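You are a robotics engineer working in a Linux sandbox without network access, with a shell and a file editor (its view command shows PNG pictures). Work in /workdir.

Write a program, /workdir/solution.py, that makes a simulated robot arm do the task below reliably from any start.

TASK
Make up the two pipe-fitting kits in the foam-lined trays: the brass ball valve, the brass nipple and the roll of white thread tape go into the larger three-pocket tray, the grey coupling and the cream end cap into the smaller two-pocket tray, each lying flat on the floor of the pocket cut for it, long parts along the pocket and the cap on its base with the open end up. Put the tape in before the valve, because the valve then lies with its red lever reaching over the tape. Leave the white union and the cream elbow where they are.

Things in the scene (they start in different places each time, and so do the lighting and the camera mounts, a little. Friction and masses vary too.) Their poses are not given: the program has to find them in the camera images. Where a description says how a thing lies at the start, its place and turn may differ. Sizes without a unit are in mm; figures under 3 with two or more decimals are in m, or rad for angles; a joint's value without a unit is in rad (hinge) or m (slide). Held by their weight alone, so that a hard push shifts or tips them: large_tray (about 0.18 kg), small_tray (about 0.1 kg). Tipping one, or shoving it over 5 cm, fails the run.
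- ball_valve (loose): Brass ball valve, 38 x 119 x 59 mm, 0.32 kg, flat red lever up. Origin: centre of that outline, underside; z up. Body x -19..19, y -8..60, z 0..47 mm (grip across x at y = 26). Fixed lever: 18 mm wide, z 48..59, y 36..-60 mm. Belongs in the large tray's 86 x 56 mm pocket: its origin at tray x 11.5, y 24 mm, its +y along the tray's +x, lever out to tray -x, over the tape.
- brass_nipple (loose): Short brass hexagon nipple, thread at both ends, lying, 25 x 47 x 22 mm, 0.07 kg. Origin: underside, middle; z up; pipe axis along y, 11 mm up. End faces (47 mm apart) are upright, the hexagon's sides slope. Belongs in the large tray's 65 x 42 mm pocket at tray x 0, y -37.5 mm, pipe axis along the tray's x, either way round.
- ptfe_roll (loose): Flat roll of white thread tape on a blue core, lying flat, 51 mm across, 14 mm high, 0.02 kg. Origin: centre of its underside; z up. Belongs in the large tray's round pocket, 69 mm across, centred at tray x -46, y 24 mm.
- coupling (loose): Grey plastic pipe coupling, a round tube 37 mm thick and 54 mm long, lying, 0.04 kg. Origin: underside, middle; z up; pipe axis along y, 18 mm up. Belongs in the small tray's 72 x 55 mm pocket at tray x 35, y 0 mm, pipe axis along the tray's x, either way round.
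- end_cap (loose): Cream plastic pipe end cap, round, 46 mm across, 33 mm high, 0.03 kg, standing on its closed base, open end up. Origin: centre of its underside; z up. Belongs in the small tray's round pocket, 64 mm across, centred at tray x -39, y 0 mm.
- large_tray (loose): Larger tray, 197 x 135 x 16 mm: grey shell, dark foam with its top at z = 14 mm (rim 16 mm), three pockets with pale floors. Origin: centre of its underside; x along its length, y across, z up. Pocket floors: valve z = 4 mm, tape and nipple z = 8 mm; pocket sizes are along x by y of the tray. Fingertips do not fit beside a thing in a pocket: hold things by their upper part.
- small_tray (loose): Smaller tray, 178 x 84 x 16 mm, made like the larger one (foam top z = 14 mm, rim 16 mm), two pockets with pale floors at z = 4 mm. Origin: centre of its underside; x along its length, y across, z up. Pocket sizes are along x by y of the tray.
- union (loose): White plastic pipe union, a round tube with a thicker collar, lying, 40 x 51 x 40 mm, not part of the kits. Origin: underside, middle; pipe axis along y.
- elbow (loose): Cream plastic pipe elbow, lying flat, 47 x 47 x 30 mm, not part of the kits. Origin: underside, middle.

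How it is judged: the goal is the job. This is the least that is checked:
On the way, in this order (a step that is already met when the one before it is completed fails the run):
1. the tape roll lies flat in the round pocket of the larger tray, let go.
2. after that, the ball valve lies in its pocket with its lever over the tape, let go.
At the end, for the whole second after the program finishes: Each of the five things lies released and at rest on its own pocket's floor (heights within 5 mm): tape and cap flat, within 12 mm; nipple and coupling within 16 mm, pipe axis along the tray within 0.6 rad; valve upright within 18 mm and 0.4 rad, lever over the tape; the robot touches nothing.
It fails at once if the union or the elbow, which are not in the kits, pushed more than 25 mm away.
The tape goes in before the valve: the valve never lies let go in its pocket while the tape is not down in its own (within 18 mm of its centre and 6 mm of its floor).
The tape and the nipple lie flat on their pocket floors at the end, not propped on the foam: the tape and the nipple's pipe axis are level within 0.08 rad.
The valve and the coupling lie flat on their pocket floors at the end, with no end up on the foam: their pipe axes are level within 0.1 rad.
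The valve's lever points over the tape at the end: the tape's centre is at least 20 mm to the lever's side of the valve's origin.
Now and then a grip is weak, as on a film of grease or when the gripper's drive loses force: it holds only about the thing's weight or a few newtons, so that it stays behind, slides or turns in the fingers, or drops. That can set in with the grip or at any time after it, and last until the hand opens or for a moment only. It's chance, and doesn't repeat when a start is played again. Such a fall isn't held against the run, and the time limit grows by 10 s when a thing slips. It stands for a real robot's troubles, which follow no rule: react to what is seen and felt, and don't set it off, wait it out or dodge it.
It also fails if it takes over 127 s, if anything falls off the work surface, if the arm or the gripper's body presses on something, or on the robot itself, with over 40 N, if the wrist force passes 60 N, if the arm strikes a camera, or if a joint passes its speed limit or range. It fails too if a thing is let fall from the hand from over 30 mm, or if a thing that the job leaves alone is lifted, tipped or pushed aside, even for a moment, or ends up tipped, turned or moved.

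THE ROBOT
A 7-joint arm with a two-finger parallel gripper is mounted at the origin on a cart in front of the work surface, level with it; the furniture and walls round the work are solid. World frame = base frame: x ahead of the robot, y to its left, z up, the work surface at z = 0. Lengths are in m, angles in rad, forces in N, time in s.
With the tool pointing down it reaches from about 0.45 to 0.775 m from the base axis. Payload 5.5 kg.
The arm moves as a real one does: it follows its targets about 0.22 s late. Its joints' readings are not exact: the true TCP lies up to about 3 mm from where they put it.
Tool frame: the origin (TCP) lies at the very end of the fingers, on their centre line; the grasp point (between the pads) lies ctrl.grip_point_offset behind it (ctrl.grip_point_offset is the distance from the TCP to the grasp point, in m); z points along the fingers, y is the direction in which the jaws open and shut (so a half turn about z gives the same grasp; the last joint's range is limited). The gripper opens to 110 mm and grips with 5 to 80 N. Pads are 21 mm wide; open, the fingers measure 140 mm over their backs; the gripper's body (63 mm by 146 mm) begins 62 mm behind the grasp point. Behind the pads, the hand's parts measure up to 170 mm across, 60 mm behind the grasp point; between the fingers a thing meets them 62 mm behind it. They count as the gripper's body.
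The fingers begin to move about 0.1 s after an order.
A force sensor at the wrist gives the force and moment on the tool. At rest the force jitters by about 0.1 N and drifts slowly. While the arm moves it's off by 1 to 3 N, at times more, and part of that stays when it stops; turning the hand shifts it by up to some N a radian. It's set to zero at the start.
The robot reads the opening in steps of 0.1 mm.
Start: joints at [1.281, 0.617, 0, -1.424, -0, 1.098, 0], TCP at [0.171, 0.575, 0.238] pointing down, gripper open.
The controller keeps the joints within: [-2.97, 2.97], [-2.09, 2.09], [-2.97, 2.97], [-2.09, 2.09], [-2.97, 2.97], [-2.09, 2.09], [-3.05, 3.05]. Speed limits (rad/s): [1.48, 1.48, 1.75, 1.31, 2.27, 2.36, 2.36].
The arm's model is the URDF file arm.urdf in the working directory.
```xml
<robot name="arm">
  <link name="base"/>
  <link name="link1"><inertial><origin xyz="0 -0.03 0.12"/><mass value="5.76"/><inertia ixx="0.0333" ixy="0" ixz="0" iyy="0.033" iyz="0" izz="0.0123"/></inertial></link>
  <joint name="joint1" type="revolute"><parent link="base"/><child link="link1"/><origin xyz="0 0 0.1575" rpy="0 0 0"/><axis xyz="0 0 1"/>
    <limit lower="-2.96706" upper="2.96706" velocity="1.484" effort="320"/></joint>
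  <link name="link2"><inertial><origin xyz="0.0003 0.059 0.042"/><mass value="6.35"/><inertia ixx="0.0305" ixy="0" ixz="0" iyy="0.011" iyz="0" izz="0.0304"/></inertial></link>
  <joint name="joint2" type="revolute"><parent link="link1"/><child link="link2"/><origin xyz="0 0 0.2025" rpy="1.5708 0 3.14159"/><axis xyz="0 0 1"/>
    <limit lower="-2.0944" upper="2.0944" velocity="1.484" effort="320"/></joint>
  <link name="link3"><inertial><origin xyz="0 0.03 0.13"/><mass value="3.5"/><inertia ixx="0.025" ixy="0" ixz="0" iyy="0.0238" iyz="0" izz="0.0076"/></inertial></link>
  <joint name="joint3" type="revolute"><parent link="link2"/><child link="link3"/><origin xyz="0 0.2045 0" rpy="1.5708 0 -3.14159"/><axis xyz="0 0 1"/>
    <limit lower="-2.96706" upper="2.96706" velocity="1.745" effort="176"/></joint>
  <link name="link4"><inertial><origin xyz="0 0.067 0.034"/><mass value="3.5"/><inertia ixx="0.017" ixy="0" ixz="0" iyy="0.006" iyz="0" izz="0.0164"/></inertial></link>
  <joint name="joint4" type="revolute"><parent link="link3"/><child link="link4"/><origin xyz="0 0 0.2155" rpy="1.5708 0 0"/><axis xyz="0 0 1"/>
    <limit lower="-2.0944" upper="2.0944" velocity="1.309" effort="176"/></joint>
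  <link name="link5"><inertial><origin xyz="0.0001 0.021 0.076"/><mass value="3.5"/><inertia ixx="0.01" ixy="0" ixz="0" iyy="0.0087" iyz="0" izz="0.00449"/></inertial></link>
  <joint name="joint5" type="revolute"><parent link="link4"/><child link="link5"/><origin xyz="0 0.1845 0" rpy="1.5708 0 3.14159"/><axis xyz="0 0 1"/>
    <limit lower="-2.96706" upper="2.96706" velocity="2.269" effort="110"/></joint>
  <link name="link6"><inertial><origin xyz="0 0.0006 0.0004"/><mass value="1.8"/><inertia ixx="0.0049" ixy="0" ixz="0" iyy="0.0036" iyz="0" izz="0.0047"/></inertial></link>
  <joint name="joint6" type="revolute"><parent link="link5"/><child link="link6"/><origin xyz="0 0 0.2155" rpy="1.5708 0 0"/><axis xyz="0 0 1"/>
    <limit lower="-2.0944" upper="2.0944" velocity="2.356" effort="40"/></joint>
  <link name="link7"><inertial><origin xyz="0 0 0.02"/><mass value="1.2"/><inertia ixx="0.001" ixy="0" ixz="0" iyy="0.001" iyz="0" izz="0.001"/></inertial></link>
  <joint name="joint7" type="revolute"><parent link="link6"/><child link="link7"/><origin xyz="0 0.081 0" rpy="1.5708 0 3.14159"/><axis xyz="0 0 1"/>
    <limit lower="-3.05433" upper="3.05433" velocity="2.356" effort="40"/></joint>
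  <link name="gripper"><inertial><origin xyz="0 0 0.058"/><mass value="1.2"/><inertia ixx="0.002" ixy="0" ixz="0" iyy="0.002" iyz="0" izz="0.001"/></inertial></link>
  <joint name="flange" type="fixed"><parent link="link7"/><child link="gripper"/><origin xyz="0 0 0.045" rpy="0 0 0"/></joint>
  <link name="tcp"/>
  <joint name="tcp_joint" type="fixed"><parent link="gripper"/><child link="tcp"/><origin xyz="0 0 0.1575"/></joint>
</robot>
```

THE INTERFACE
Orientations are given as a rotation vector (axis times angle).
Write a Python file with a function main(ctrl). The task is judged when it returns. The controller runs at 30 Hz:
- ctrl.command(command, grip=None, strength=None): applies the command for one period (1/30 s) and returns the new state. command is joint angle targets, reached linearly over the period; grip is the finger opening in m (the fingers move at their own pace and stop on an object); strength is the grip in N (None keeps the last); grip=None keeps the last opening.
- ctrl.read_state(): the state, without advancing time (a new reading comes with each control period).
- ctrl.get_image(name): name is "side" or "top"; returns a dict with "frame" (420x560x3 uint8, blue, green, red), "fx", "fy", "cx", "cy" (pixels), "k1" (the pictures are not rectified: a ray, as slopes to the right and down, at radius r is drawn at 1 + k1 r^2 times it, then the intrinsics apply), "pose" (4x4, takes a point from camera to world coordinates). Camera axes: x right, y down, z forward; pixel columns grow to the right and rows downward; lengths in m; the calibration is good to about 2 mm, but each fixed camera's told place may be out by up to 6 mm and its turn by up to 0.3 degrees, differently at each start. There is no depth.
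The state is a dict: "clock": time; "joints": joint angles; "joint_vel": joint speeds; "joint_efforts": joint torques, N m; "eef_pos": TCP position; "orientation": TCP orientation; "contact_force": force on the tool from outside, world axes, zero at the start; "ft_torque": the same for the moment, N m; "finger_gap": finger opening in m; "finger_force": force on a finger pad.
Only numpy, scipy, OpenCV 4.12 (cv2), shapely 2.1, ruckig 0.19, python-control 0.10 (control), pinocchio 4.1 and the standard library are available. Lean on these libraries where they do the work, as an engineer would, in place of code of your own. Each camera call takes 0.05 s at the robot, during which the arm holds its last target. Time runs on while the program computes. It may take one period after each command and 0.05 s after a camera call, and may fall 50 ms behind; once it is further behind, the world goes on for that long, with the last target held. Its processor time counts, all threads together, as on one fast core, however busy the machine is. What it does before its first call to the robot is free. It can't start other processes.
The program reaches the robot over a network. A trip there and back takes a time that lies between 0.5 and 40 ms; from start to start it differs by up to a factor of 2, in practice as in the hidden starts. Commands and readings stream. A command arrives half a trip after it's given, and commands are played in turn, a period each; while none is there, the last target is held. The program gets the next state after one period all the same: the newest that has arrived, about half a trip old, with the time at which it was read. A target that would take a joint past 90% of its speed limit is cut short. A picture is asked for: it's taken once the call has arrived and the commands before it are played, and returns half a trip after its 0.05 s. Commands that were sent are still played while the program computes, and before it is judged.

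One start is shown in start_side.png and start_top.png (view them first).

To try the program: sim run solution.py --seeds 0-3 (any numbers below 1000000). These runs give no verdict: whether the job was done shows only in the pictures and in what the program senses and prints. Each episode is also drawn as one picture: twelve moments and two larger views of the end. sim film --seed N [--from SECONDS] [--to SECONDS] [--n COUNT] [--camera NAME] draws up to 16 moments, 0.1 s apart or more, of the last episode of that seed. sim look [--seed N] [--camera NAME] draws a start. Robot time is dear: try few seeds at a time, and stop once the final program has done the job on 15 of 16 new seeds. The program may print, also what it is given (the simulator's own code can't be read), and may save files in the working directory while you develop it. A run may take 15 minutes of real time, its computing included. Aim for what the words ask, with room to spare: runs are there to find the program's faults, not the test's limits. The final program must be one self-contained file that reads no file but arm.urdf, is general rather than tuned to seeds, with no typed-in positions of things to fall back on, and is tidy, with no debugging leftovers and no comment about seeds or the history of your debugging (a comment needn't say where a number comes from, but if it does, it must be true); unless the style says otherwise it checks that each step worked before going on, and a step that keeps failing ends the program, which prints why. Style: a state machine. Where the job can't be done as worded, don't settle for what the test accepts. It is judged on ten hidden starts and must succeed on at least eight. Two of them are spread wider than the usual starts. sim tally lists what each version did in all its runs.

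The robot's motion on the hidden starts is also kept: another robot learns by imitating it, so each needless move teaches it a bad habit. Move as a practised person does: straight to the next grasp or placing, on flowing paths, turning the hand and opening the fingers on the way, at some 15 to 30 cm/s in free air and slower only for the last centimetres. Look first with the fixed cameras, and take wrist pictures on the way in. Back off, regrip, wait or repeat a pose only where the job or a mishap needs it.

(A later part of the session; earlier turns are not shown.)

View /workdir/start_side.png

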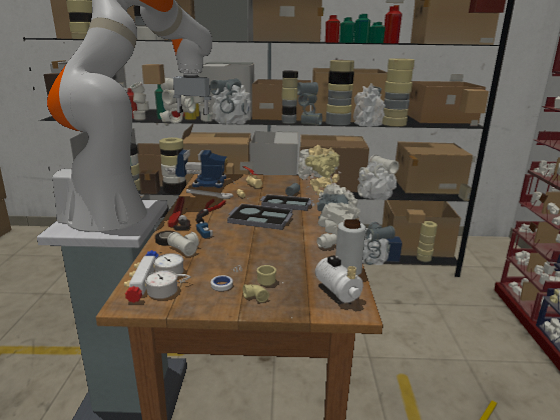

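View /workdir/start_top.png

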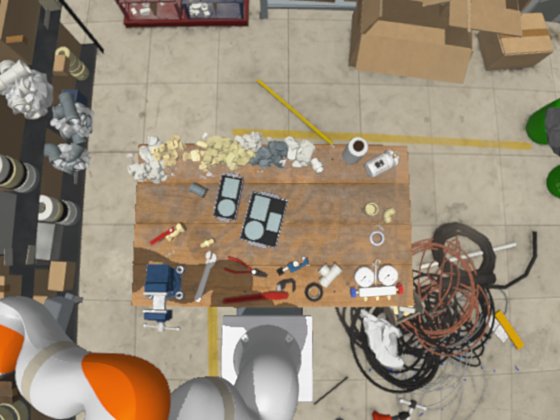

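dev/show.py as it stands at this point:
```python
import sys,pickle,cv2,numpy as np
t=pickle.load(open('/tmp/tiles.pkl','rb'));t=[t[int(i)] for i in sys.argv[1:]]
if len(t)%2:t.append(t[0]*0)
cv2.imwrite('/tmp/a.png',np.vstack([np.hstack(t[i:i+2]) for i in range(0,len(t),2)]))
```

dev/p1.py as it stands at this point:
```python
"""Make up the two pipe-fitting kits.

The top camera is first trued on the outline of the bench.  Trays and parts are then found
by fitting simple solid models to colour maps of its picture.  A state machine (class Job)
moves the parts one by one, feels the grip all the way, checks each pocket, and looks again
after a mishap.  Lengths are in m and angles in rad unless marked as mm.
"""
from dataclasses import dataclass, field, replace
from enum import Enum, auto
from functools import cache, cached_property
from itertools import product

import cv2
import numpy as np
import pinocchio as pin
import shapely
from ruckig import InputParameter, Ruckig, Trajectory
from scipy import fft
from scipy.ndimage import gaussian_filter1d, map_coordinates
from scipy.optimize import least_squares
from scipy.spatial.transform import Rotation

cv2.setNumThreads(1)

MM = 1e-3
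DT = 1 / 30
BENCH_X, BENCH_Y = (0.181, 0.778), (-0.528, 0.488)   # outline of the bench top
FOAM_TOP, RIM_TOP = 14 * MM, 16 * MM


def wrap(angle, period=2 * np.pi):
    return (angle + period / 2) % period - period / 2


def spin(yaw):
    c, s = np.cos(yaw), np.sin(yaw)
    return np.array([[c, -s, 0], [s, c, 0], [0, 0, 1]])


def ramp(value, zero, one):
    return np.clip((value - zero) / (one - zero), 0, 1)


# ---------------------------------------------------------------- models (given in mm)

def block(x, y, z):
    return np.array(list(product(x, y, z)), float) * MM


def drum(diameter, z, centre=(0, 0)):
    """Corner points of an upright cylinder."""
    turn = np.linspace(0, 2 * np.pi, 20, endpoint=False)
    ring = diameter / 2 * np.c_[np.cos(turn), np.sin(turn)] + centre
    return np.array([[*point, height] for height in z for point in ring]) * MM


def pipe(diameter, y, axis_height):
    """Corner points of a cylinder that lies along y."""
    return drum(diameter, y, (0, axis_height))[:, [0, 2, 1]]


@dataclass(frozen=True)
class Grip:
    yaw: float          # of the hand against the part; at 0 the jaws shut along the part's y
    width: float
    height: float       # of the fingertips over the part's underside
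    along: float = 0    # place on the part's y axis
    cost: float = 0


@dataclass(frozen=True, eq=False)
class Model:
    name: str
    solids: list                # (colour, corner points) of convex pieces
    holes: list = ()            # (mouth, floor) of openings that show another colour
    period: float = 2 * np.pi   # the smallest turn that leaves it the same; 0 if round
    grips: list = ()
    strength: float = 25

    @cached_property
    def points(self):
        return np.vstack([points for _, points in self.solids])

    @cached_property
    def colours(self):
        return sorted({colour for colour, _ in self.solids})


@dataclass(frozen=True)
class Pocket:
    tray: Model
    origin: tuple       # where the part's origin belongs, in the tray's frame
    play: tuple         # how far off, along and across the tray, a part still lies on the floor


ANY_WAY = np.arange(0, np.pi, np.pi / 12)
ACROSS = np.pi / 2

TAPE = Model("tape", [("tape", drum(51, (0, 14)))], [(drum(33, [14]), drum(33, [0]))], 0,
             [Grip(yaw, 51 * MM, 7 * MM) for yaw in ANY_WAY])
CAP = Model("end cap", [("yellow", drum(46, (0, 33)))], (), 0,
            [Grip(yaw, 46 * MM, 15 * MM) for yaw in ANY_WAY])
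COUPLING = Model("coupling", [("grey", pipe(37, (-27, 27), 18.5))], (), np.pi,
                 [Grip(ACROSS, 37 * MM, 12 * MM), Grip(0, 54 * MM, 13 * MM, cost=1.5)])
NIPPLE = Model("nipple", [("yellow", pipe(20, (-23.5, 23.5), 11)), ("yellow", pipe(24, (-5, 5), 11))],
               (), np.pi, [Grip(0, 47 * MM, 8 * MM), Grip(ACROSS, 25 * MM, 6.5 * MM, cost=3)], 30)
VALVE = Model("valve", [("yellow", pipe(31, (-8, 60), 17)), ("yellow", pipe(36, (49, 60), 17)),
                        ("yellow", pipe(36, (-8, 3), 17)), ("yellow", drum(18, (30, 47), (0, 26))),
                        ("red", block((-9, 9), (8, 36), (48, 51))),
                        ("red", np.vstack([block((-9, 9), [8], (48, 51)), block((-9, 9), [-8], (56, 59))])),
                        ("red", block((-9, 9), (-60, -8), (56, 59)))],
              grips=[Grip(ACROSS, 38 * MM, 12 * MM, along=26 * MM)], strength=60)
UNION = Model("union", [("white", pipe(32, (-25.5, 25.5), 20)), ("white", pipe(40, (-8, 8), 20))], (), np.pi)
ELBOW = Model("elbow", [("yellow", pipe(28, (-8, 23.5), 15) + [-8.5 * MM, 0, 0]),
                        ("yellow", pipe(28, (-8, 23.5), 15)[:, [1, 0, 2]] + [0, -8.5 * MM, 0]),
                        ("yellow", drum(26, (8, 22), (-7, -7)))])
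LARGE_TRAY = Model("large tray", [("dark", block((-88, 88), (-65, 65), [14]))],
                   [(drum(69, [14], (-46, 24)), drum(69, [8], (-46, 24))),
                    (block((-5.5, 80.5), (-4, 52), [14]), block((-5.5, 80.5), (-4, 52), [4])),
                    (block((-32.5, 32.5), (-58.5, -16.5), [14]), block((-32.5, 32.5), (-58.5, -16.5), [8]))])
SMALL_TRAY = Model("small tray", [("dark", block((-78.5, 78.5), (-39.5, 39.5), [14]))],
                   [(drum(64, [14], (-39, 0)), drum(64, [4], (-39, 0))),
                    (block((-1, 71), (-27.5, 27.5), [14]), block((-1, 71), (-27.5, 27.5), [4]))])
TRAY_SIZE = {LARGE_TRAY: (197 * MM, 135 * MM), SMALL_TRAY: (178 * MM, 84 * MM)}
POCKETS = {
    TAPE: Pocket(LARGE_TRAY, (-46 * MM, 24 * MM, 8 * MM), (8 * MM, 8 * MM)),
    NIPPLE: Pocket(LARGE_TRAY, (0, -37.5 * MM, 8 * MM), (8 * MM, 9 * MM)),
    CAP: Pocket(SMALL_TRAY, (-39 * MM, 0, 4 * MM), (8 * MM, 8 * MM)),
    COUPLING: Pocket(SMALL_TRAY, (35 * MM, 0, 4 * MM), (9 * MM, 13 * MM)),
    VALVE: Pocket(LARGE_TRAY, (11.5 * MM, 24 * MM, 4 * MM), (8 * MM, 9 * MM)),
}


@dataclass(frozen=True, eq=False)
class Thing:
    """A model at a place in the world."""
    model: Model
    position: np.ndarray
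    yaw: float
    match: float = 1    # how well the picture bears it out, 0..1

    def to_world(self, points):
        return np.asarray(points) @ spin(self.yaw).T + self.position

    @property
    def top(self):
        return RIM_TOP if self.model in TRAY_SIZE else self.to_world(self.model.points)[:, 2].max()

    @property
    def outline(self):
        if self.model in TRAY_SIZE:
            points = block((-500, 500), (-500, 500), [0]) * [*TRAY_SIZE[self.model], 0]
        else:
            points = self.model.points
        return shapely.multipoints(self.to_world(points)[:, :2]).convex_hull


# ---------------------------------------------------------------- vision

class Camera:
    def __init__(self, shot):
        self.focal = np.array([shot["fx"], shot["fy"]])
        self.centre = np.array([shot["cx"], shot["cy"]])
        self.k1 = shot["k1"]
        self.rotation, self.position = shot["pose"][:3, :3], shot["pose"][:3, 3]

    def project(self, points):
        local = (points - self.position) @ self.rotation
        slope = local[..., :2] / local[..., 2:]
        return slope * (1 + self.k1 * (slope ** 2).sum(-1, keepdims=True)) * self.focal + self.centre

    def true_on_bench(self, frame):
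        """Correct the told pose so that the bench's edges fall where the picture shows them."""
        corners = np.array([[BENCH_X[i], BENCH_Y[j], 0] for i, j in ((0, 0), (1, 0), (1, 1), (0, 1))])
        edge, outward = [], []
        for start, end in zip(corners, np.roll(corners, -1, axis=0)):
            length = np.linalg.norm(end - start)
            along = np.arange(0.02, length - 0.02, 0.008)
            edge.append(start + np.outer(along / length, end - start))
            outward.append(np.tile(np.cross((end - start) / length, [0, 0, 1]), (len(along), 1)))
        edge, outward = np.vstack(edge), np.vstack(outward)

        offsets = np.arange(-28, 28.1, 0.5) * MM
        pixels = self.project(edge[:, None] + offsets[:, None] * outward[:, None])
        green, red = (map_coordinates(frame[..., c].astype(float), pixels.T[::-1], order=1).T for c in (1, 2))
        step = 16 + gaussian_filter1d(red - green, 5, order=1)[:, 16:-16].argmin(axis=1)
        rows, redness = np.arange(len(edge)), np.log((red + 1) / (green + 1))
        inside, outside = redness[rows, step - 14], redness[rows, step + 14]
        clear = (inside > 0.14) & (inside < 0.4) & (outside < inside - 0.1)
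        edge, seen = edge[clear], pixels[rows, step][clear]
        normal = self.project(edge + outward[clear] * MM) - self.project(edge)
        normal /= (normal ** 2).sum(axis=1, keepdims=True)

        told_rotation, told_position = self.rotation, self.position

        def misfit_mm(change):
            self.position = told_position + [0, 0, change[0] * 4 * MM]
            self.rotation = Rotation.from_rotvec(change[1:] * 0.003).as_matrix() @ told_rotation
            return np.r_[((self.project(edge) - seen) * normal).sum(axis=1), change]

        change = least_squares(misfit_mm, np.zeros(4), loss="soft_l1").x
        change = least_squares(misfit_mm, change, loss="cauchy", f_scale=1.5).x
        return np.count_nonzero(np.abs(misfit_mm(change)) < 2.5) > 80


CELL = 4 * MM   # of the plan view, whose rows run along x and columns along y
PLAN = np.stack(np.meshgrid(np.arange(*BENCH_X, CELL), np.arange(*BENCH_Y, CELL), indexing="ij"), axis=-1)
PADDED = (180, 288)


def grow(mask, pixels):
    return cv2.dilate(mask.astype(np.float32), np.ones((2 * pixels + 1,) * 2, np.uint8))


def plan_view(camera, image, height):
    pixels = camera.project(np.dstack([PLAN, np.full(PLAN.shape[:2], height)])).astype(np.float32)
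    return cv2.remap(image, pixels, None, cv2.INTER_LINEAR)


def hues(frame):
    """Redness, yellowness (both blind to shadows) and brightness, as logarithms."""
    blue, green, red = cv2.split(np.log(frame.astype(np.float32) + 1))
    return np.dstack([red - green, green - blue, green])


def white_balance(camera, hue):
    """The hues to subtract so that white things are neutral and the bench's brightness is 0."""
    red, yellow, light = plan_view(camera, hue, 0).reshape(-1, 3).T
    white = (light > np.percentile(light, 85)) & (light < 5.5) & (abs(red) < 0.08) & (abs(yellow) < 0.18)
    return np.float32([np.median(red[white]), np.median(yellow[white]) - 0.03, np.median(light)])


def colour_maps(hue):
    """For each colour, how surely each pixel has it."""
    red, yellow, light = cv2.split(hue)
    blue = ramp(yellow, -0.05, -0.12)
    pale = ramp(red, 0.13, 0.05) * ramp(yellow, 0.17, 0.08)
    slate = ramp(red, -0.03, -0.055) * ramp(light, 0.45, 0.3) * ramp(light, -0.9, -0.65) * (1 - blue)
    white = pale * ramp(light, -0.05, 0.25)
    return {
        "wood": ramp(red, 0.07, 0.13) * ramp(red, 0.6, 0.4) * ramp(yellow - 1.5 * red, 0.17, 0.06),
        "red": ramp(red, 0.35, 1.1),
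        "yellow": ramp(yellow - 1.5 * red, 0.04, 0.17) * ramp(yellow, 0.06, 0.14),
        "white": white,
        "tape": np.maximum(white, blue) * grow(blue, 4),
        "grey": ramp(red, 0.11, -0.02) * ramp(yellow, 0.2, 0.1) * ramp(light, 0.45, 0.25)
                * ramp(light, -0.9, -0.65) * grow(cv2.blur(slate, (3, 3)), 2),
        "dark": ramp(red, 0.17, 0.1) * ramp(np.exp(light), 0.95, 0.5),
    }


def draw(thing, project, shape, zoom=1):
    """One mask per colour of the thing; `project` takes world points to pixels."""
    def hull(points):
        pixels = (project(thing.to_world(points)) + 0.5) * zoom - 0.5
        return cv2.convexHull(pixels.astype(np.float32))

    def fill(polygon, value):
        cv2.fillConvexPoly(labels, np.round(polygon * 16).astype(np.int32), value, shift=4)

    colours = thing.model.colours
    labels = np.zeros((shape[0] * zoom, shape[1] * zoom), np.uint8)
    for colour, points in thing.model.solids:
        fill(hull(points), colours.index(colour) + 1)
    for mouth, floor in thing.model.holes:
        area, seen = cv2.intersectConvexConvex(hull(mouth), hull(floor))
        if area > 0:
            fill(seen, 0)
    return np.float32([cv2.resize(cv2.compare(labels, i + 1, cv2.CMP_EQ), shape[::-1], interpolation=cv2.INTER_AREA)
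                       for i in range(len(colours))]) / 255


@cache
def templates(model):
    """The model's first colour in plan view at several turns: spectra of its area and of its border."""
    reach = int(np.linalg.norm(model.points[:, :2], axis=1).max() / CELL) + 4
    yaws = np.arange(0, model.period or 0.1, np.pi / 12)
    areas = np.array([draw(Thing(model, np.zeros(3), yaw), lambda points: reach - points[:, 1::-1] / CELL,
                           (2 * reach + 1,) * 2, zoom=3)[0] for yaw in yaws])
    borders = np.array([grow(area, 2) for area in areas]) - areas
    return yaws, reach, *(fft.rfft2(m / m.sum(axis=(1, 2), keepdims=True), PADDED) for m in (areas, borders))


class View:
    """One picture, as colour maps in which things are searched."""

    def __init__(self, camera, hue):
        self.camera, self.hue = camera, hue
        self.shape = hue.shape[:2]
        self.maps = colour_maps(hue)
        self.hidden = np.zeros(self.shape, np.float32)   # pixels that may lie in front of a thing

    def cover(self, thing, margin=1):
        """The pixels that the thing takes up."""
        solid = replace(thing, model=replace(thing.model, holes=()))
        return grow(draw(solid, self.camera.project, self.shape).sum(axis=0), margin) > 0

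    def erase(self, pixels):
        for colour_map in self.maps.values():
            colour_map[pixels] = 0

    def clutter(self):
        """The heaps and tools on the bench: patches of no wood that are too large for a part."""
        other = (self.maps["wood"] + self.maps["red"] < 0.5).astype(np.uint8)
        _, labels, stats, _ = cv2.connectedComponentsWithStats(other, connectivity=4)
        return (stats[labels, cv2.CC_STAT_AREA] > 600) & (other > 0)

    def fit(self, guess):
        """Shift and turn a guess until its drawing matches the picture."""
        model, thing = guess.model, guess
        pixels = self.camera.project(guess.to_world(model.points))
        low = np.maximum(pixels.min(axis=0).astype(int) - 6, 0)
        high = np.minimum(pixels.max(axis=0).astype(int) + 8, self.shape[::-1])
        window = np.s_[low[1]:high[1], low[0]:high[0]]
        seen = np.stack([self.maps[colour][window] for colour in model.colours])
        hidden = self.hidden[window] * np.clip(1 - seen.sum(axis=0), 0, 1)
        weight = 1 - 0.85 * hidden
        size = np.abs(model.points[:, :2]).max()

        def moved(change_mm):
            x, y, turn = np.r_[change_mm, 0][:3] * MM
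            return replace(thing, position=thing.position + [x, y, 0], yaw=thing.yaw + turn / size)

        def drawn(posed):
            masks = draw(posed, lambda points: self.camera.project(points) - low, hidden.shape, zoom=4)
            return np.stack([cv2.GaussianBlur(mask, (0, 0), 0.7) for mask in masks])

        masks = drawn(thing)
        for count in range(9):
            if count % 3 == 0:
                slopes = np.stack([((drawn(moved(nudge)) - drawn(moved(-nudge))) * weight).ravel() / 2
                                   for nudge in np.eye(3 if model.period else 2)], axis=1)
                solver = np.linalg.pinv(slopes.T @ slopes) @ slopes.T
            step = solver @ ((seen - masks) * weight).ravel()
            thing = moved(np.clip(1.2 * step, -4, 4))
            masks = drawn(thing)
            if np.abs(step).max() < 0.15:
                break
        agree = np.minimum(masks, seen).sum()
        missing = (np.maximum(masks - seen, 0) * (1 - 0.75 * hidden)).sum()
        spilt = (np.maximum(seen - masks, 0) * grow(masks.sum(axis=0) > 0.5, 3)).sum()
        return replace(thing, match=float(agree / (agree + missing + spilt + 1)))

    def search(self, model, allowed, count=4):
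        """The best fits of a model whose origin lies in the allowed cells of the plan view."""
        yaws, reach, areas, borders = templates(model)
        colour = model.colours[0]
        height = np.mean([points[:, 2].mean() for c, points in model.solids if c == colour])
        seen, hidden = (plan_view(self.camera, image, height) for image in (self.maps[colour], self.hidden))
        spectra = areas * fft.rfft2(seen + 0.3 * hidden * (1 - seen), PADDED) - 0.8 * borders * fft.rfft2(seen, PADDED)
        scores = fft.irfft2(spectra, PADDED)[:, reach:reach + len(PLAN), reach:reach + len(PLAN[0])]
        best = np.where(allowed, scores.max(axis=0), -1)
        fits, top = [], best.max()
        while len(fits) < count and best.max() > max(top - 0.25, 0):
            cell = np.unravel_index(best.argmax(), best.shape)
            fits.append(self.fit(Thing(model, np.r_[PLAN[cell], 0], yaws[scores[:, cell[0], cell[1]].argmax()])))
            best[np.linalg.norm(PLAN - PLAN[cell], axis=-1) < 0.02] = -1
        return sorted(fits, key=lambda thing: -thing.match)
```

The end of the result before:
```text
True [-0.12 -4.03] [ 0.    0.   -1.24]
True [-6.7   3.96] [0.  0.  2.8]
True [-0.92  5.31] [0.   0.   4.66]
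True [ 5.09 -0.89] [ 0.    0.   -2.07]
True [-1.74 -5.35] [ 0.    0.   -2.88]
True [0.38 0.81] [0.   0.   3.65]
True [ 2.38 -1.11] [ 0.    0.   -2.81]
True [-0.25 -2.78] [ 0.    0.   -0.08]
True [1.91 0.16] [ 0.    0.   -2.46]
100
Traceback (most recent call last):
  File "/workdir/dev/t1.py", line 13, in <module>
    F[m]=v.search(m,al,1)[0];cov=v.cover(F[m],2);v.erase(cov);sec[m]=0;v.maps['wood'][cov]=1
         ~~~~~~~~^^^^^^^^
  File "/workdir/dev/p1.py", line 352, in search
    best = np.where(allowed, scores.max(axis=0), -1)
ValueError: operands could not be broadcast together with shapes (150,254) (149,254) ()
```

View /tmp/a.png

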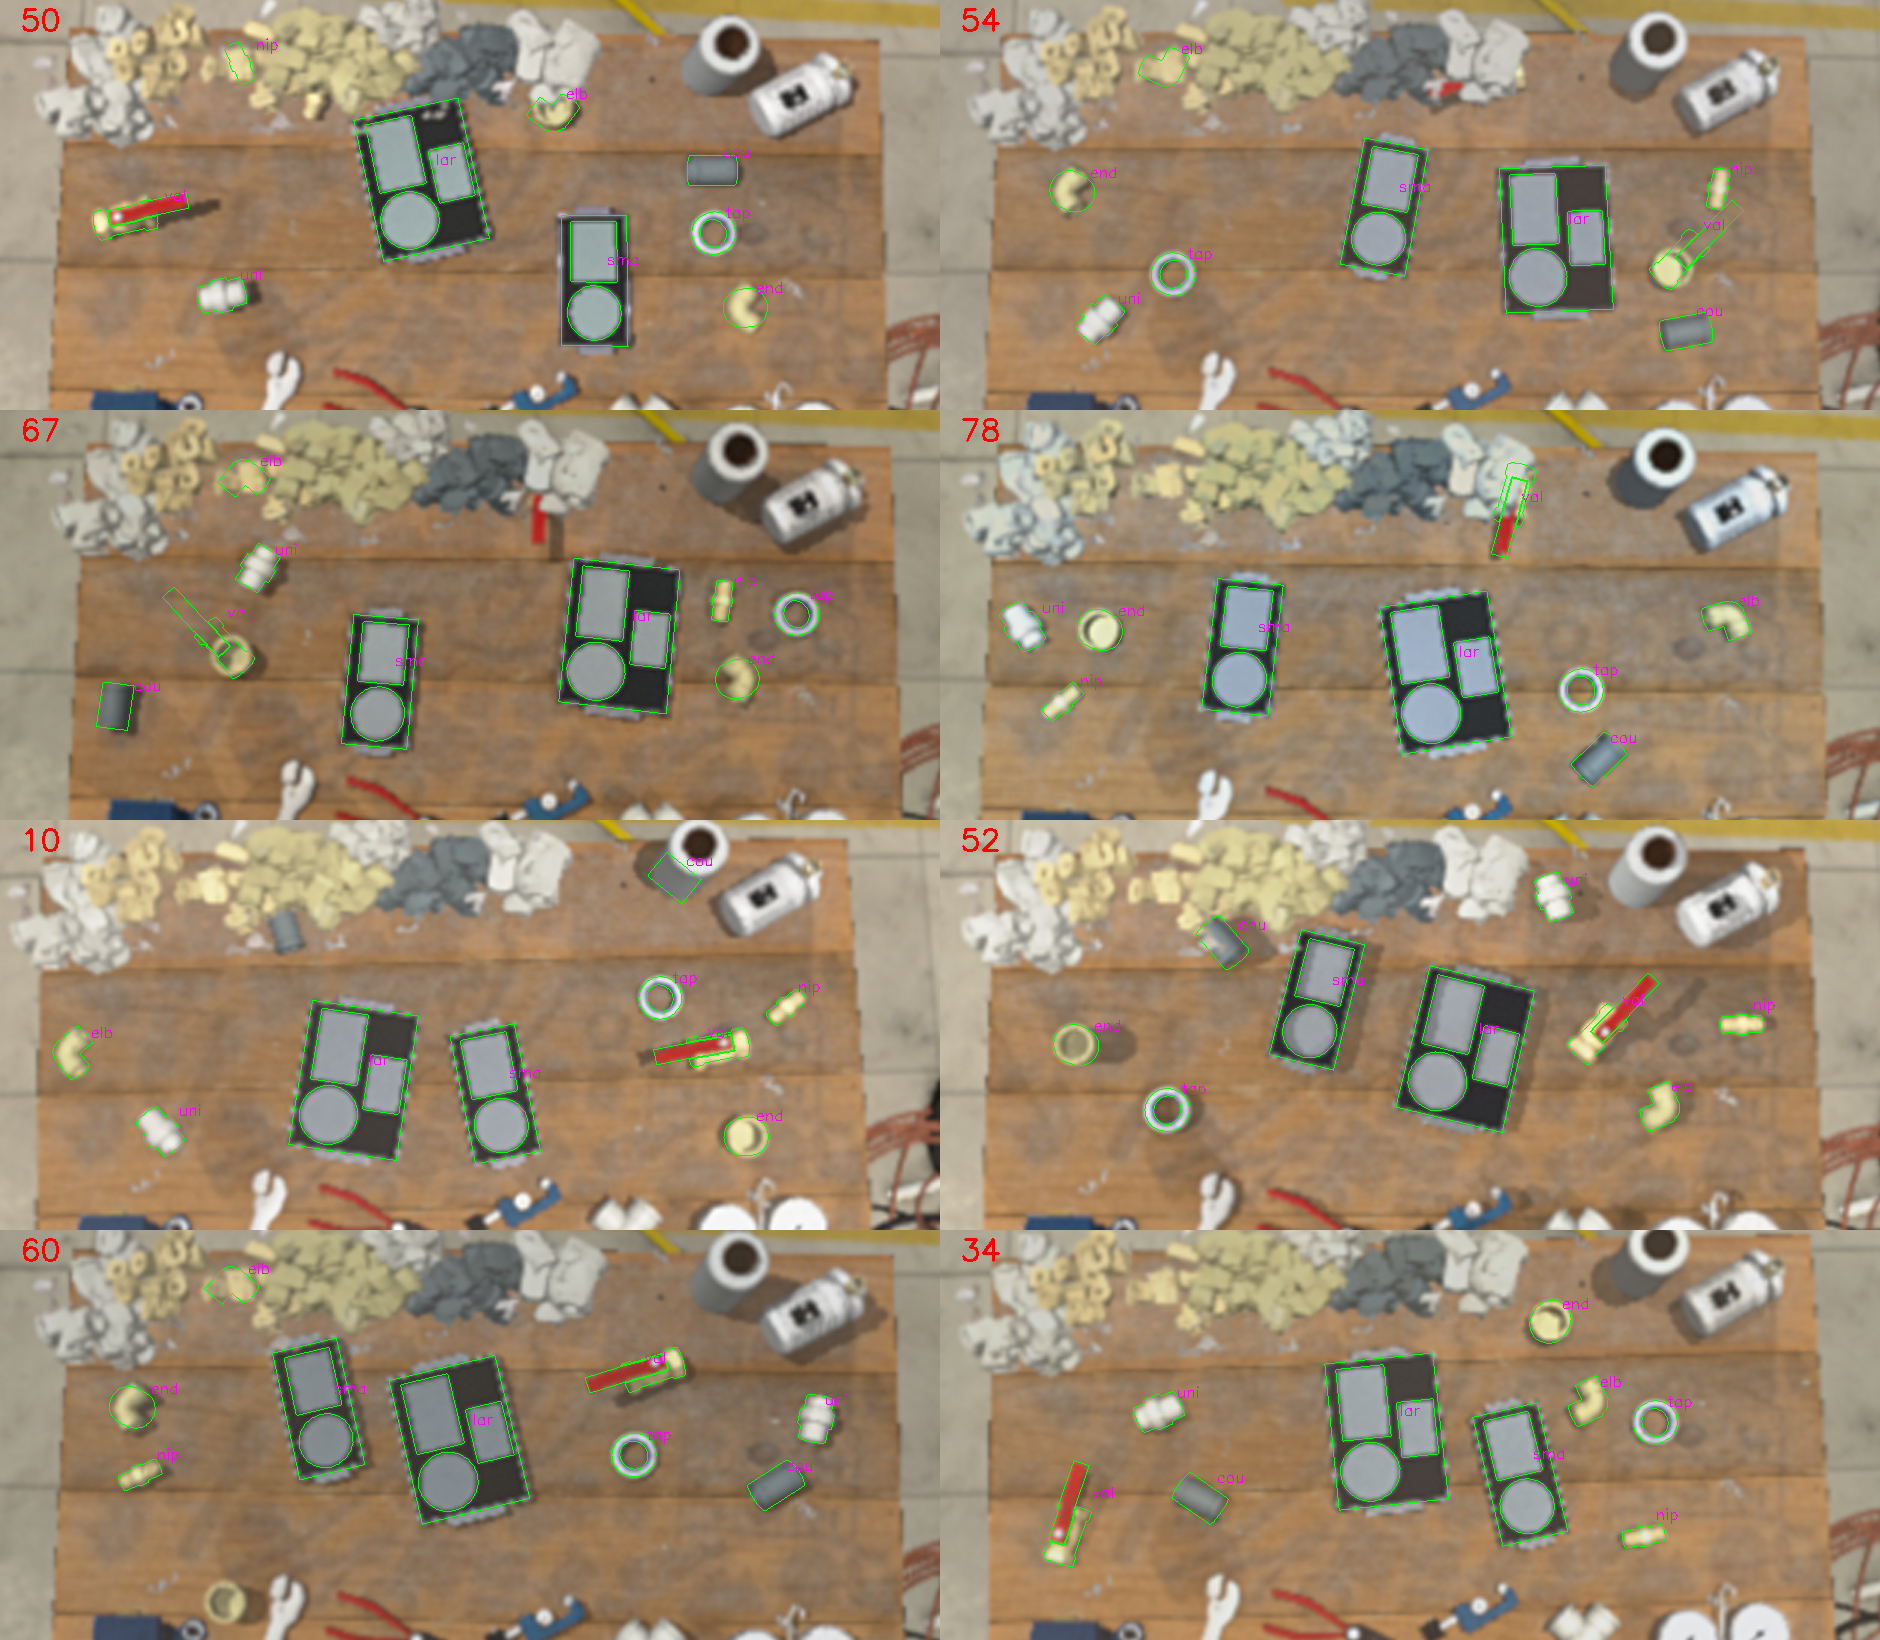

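```bash
cd /workdir; sed -i 's/PADDED = (180, 288)/PADDED = (192, 288)/' dev/p1.py; python3 dev/t1.py;python3 dev/show.py 50 54 67 78 10 52 60 34
```

View /tmp/a.png

```text
2 True [0.65 0.41 0.56 0.38 0.85 0.67 0.81 0.59 0.81 0.72 0.78 0.59 0.76 0.63]
3 True [0.57 0.26 0.68 0.   0.87 0.67 0.78 0.56 0.82 0.74 0.78 0.62 0.79 0.6 ]
4 True [0.58 0.38 0.7  0.   0.87 0.72 0.77 0.6  0.83 0.74 0.81 0.57 0.78 0.69]
5 True [0.53 0.42 0.64 0.   0.85 0.6  0.76 0.58 0.8  0.73 0.72 0.57 0.67 0.6 ]
6 True [0.67 0.3  0.61 0.   0.86 0.72 0.79 0.57 0.83 0.73 0.67 0.59 0.76 0.66]
8 True [0.6  0.27 0.66 0.   0.84 0.71 0.58 0.57 0.81 0.73 0.72 0.61 0.62 0.6 ]
10 True [0.57 0.26 0.71 0.   0.88 0.58 0.79 0.58 0.82 0.74 0.73 0.59 0.81 0.62]
11 True [0.52 0.3  0.71 0.   0.87 0.64 0.82 0.58 0.81 0.75 0.76 0.59 0.77 0.67]
15 True [0.52 0.31 0.66 0.   0.87 0.65 0.77 0.57 0.82 0.74 0.72 0.6  0.74 0.65]
16 True [0.58 0.29 0.67 0.   0.85 0.67 0.8  0.56 0.82 0.72 0.76 0.58 0.74 0.64]
17 True [0.53 0.33 0.63 0.   0.86 0.67 0.6  0.57 0.8  0.75 0.66 0.61 0.75 0.61]
18 True [0.58 0.28 0.67 0.   0.86 0.63 0.77 0.57 0.81 0.74 0.8  0.58 0.76 0.66]
20 True [0.61 0.25 0.68 0.   0.78 0.61 0.57 0.55 0.8  0.71 0.79 0.56 0.82 0.6 ]
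23 True [0.57 0.28 0.71 0.   0.87 0.68 0.84 0.59 0.83 0.74 0.73 0.58 0.83 0.76]
24 True [0.58 0.34 0.66 0.   0.87 0.67 0.77 0.59 0.81 0.73 0.64 0.58 0.73 0.61]
25 True [0.58 0.28 0.7  0.   0.57 0.56 0.78 0.6  0.81 0.65 0.78 0.6  0.81 0.67]
26 True [0.57 0.29 0.71 0.   0.86 0.62 0.79 0.56 0.81 0.73 0.78 0.56 0.8  0.63]
27 True [0.52 0.26 0.68 0.   0.87 0.69 0.79 0.59 0.83 0.74 0.78 0.57 0.77 0.65]
29 True [0.53 0.28 0.7  0.   0.87 0.69 0.76 0.56 0.82 0.75 0.76 0.6  0.79 0.66]
31 True [0.59 0.32 0.56 0.   0.86 0.57 0.79 0.57 0.65 0.58 0.7  0.53 0.74 0.58]
32 True [0.69 0.27 0.7  0.   0.87 0.69 0.79 0.62 0.82 0.74 0.67 0.61 0.75 0.68]
33 True [0.45 0.41 0.73 0.   0.86 0.67 0.83 0.7  0.83 0.72 0.75 0.57 0.67 0.66]
34 True [0.6  0.29 0.69 0.   0.86 0.67 0.59 0.58 0.81 0.73 0.68 0.6  0.73 0.63]
35 True [0.6  0.28 0.69 0.   0.61 0.58 0.76 0.   0.82 0.68 0.78 0.6  0.78 0.65]
36 True [0.58 0.32 0.72 0.   0.86 0.58 0.59 0.58 0.65 0.58 0.74 0.55 0.73 0.63]
37 True [0.56 0.42 0.65 0.   0.86 0.67 0.78 0.57 0.71 0.66 0.82 0.63 0.79 0.65]
43 True [0.68 0.33 0.72 0.   0.8  0.72 0.69 0.59 0.83 0.75 0.78 0.58 0.63 0.62]
45 True [0.56 0.3  0.71 0.   0.88 0.64 0.81 0.58 0.81 0.74 0.76 0.59 0.81 0.68]
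48 True [0.58 0.28 0.65 0.   0.87 0.65 0.79 0.57 0.81 0.74 0.78 0.58 0.73 0.61]
49 True [0.5  0.27 0.68 0.   0.86 0.72 0.82 0.   0.83 0.72 0.78 0.58 0.75 0.65]
50 True [0.6  0.29 0.69 0.   0.74 0.61 0.81 0.6  0.83 0.76 0.51 0.51 0.78 0.66]
53 True [0.59 0.29 0.7  0.   0.87 0.72 0.81 0.59 0.84 0.74 0.8  0.6  0.78 0.66]
54 True [0.29 0.28 0.63 0.   0.87 0.6  0.7  0.59 0.82 0.73 0.8  0.59 0.75 0.66]
56 True [0.57 0.29 0.7  0.   0.87 0.63 0.83 0.59 0.8  0.75 0.78 0.59 0.79 0.67]
58 True [0.54 0.25 0.68 0.   0.87 0.64 0.78 0.57 0.81 0.73 0.77 0.58 0.8  0.6 ]
61 True [0.53 0.4  0.71 0.   0.86 0.58 0.8  0.59 0.63 0.57 0.71 0.63 0.77 0.66]
63 True [0.58 0.29 0.68 0.   0.87 0.58 0.79 0.56 0.66 0.65 0.81 0.69 0.76 0.61]
64 True [0.56 0.33 0.66 0.   0.84 0.69 0.79 0.59 0.83 0.73 0.69 0.59 0.75 0.64]
66 True [0.57 0.42 0.67 0.   0.85 0.63 0.78 0.59 0.81 0.73 0.79 0.59 0.65 0.62]
67 True [0.42 0.24 0.7  0.   0.87 0.63 0.75 0.59 0.83 0.75 0.77 0.57 0.76 0.65]
68 True [0.58 0.28 0.68 0.   0.88 0.69 0.79 0.6  0.84 0.75 0.79 0.59 0.67 0.63]
69 True [0.57 0.26 0.69 0.   0.87 0.71 0.77 0.57 0.84 0.74 0.76 0.58 0.8  0.66]
70 True [0.61 0.25 0.71 0.   0.57 0.55 0.77 0.59 0.83 0.65 0.75 0.59 0.78 0.68]
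71 True [0.56 0.24 0.57 0.   0.88 0.61 0.58 0.56 0.81 0.72 0.65 0.61 0.76 0.65]
76 True [0.54 0.27 0.7  0.   0.87 0.65 0.85 0.59 0.82 0.75 0.73 0.6  0.79 0.61]
77 True [0.38 0.2  0.68 0.   0.87 0.7  0.8  0.6  0.82 0.73 0.81 0.59 0.73 0.66]
78 True [0.37 0.19 0.7  0.   0.86 0.67 0.81 0.78 0.82 0.73 0.73 0.59 0.77 0.69]
79 True [0.46 0.32 0.71 0.   0.87 0.64 0.8  0.62 0.81 0.75 0.7  0.62 0.79 0.61]
81 True [0.55 0.29 0.68 0.   0.88 0.7  0.82 0.   0.82 0.75 0.73 0.59 0.81 0.65]
83 True [0.64 0.27 0.57 0.   0.85 0.61 0.79 0.58 0.83 0.73 0.78 0.6  0.76 0.65]
85 True [0.56 0.29 0.7  0.   0.87 0.65 0.8  0.58 0.82 0.74 0.79 0.61 0.76 0.67]
86 True [0.47 0.29 0.69 0.   0.58 0.58 0.73 0.56 0.83 0.67 0.73 0.63 0.78 0.67]
87 True [0.56 0.24 0.71 0.   0.87 0.7  0.83 0.57 0.83 0.74 0.75 0.6  0.67 0.66]
90 True [0.55 0.3  0.62 0.   0.88 0.62 0.59 0.55 0.82 0.76 0.76 0.6  0.81 0.66]
93 True [0.59 0.32 0.67 0.   0.86 0.69 0.75 0.57 0.83 0.73 0.74 0.59 0.77 0.67]
94 True [0.5  0.22 0.71 0.   0.86 0.65 0.8  0.58 0.83 0.73 0.8  0.56 0.8  0.67]
96 True [0.49 0.27 0.66 0.   0.88 0.62 0.79 0.56 0.83 0.75 0.77 0.59 0.81 0.65]
97 True [0.37 0.2  0.7  0.   0.88 0.62 0.82 0.   0.83 0.75 0.78 0.56 0.65 0.65]
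98 True [0.59 0.27 0.58 0.   0.85 0.56 0.74 0.59 0.66 0.58 0.77 0.5  0.69 0.62]
99 True [0.58 0.31 0.63 0.   0.69 0.6  0.58 0.57 0.81 0.64 0.74 0.61 0.62 0.58]
[0.53 0.   0.46 0.   0.29 0.19 0.56 0.   0.57 0.55 0.57 0.   0.63 0.57 0.51 0.5  0.62 0.58]
[0.8  0.   0.71 0.   0.6  0.29 0.68 0.   0.87 0.66 0.79 0.58 0.82 0.74 0.77 0.59 0.77 0.65]
[0.85 0.   0.78 0.   0.7  0.42 0.73 0.38 0.89 0.72 0.85 0.78 0.84 0.77 0.82 0.69 0.83 0.76]
[[ 0.45  0.44  0.38  0.37  0.35  0.38  0.39  0.36  0.35]
 [-0.22 -0.22 -0.49 -0.46 -0.48 -0.46 -0.46 -0.48 -0.45]
 [ 0.45  0.44  0.47  0.48  0.44  0.45  0.47  0.46  0.4 ]] [[0.6  0.6  0.75 0.69 0.73 0.75 0.73 0.7  0.72]
 [0.22 0.22 0.46 0.43 0.43 0.45 0.44 0.45 0.44]
 [0.62 0.64 0.76 0.72 0.8  0.75 0.78 0.79 0.79]] 0.47899884992999975 0.6684603259999946
```

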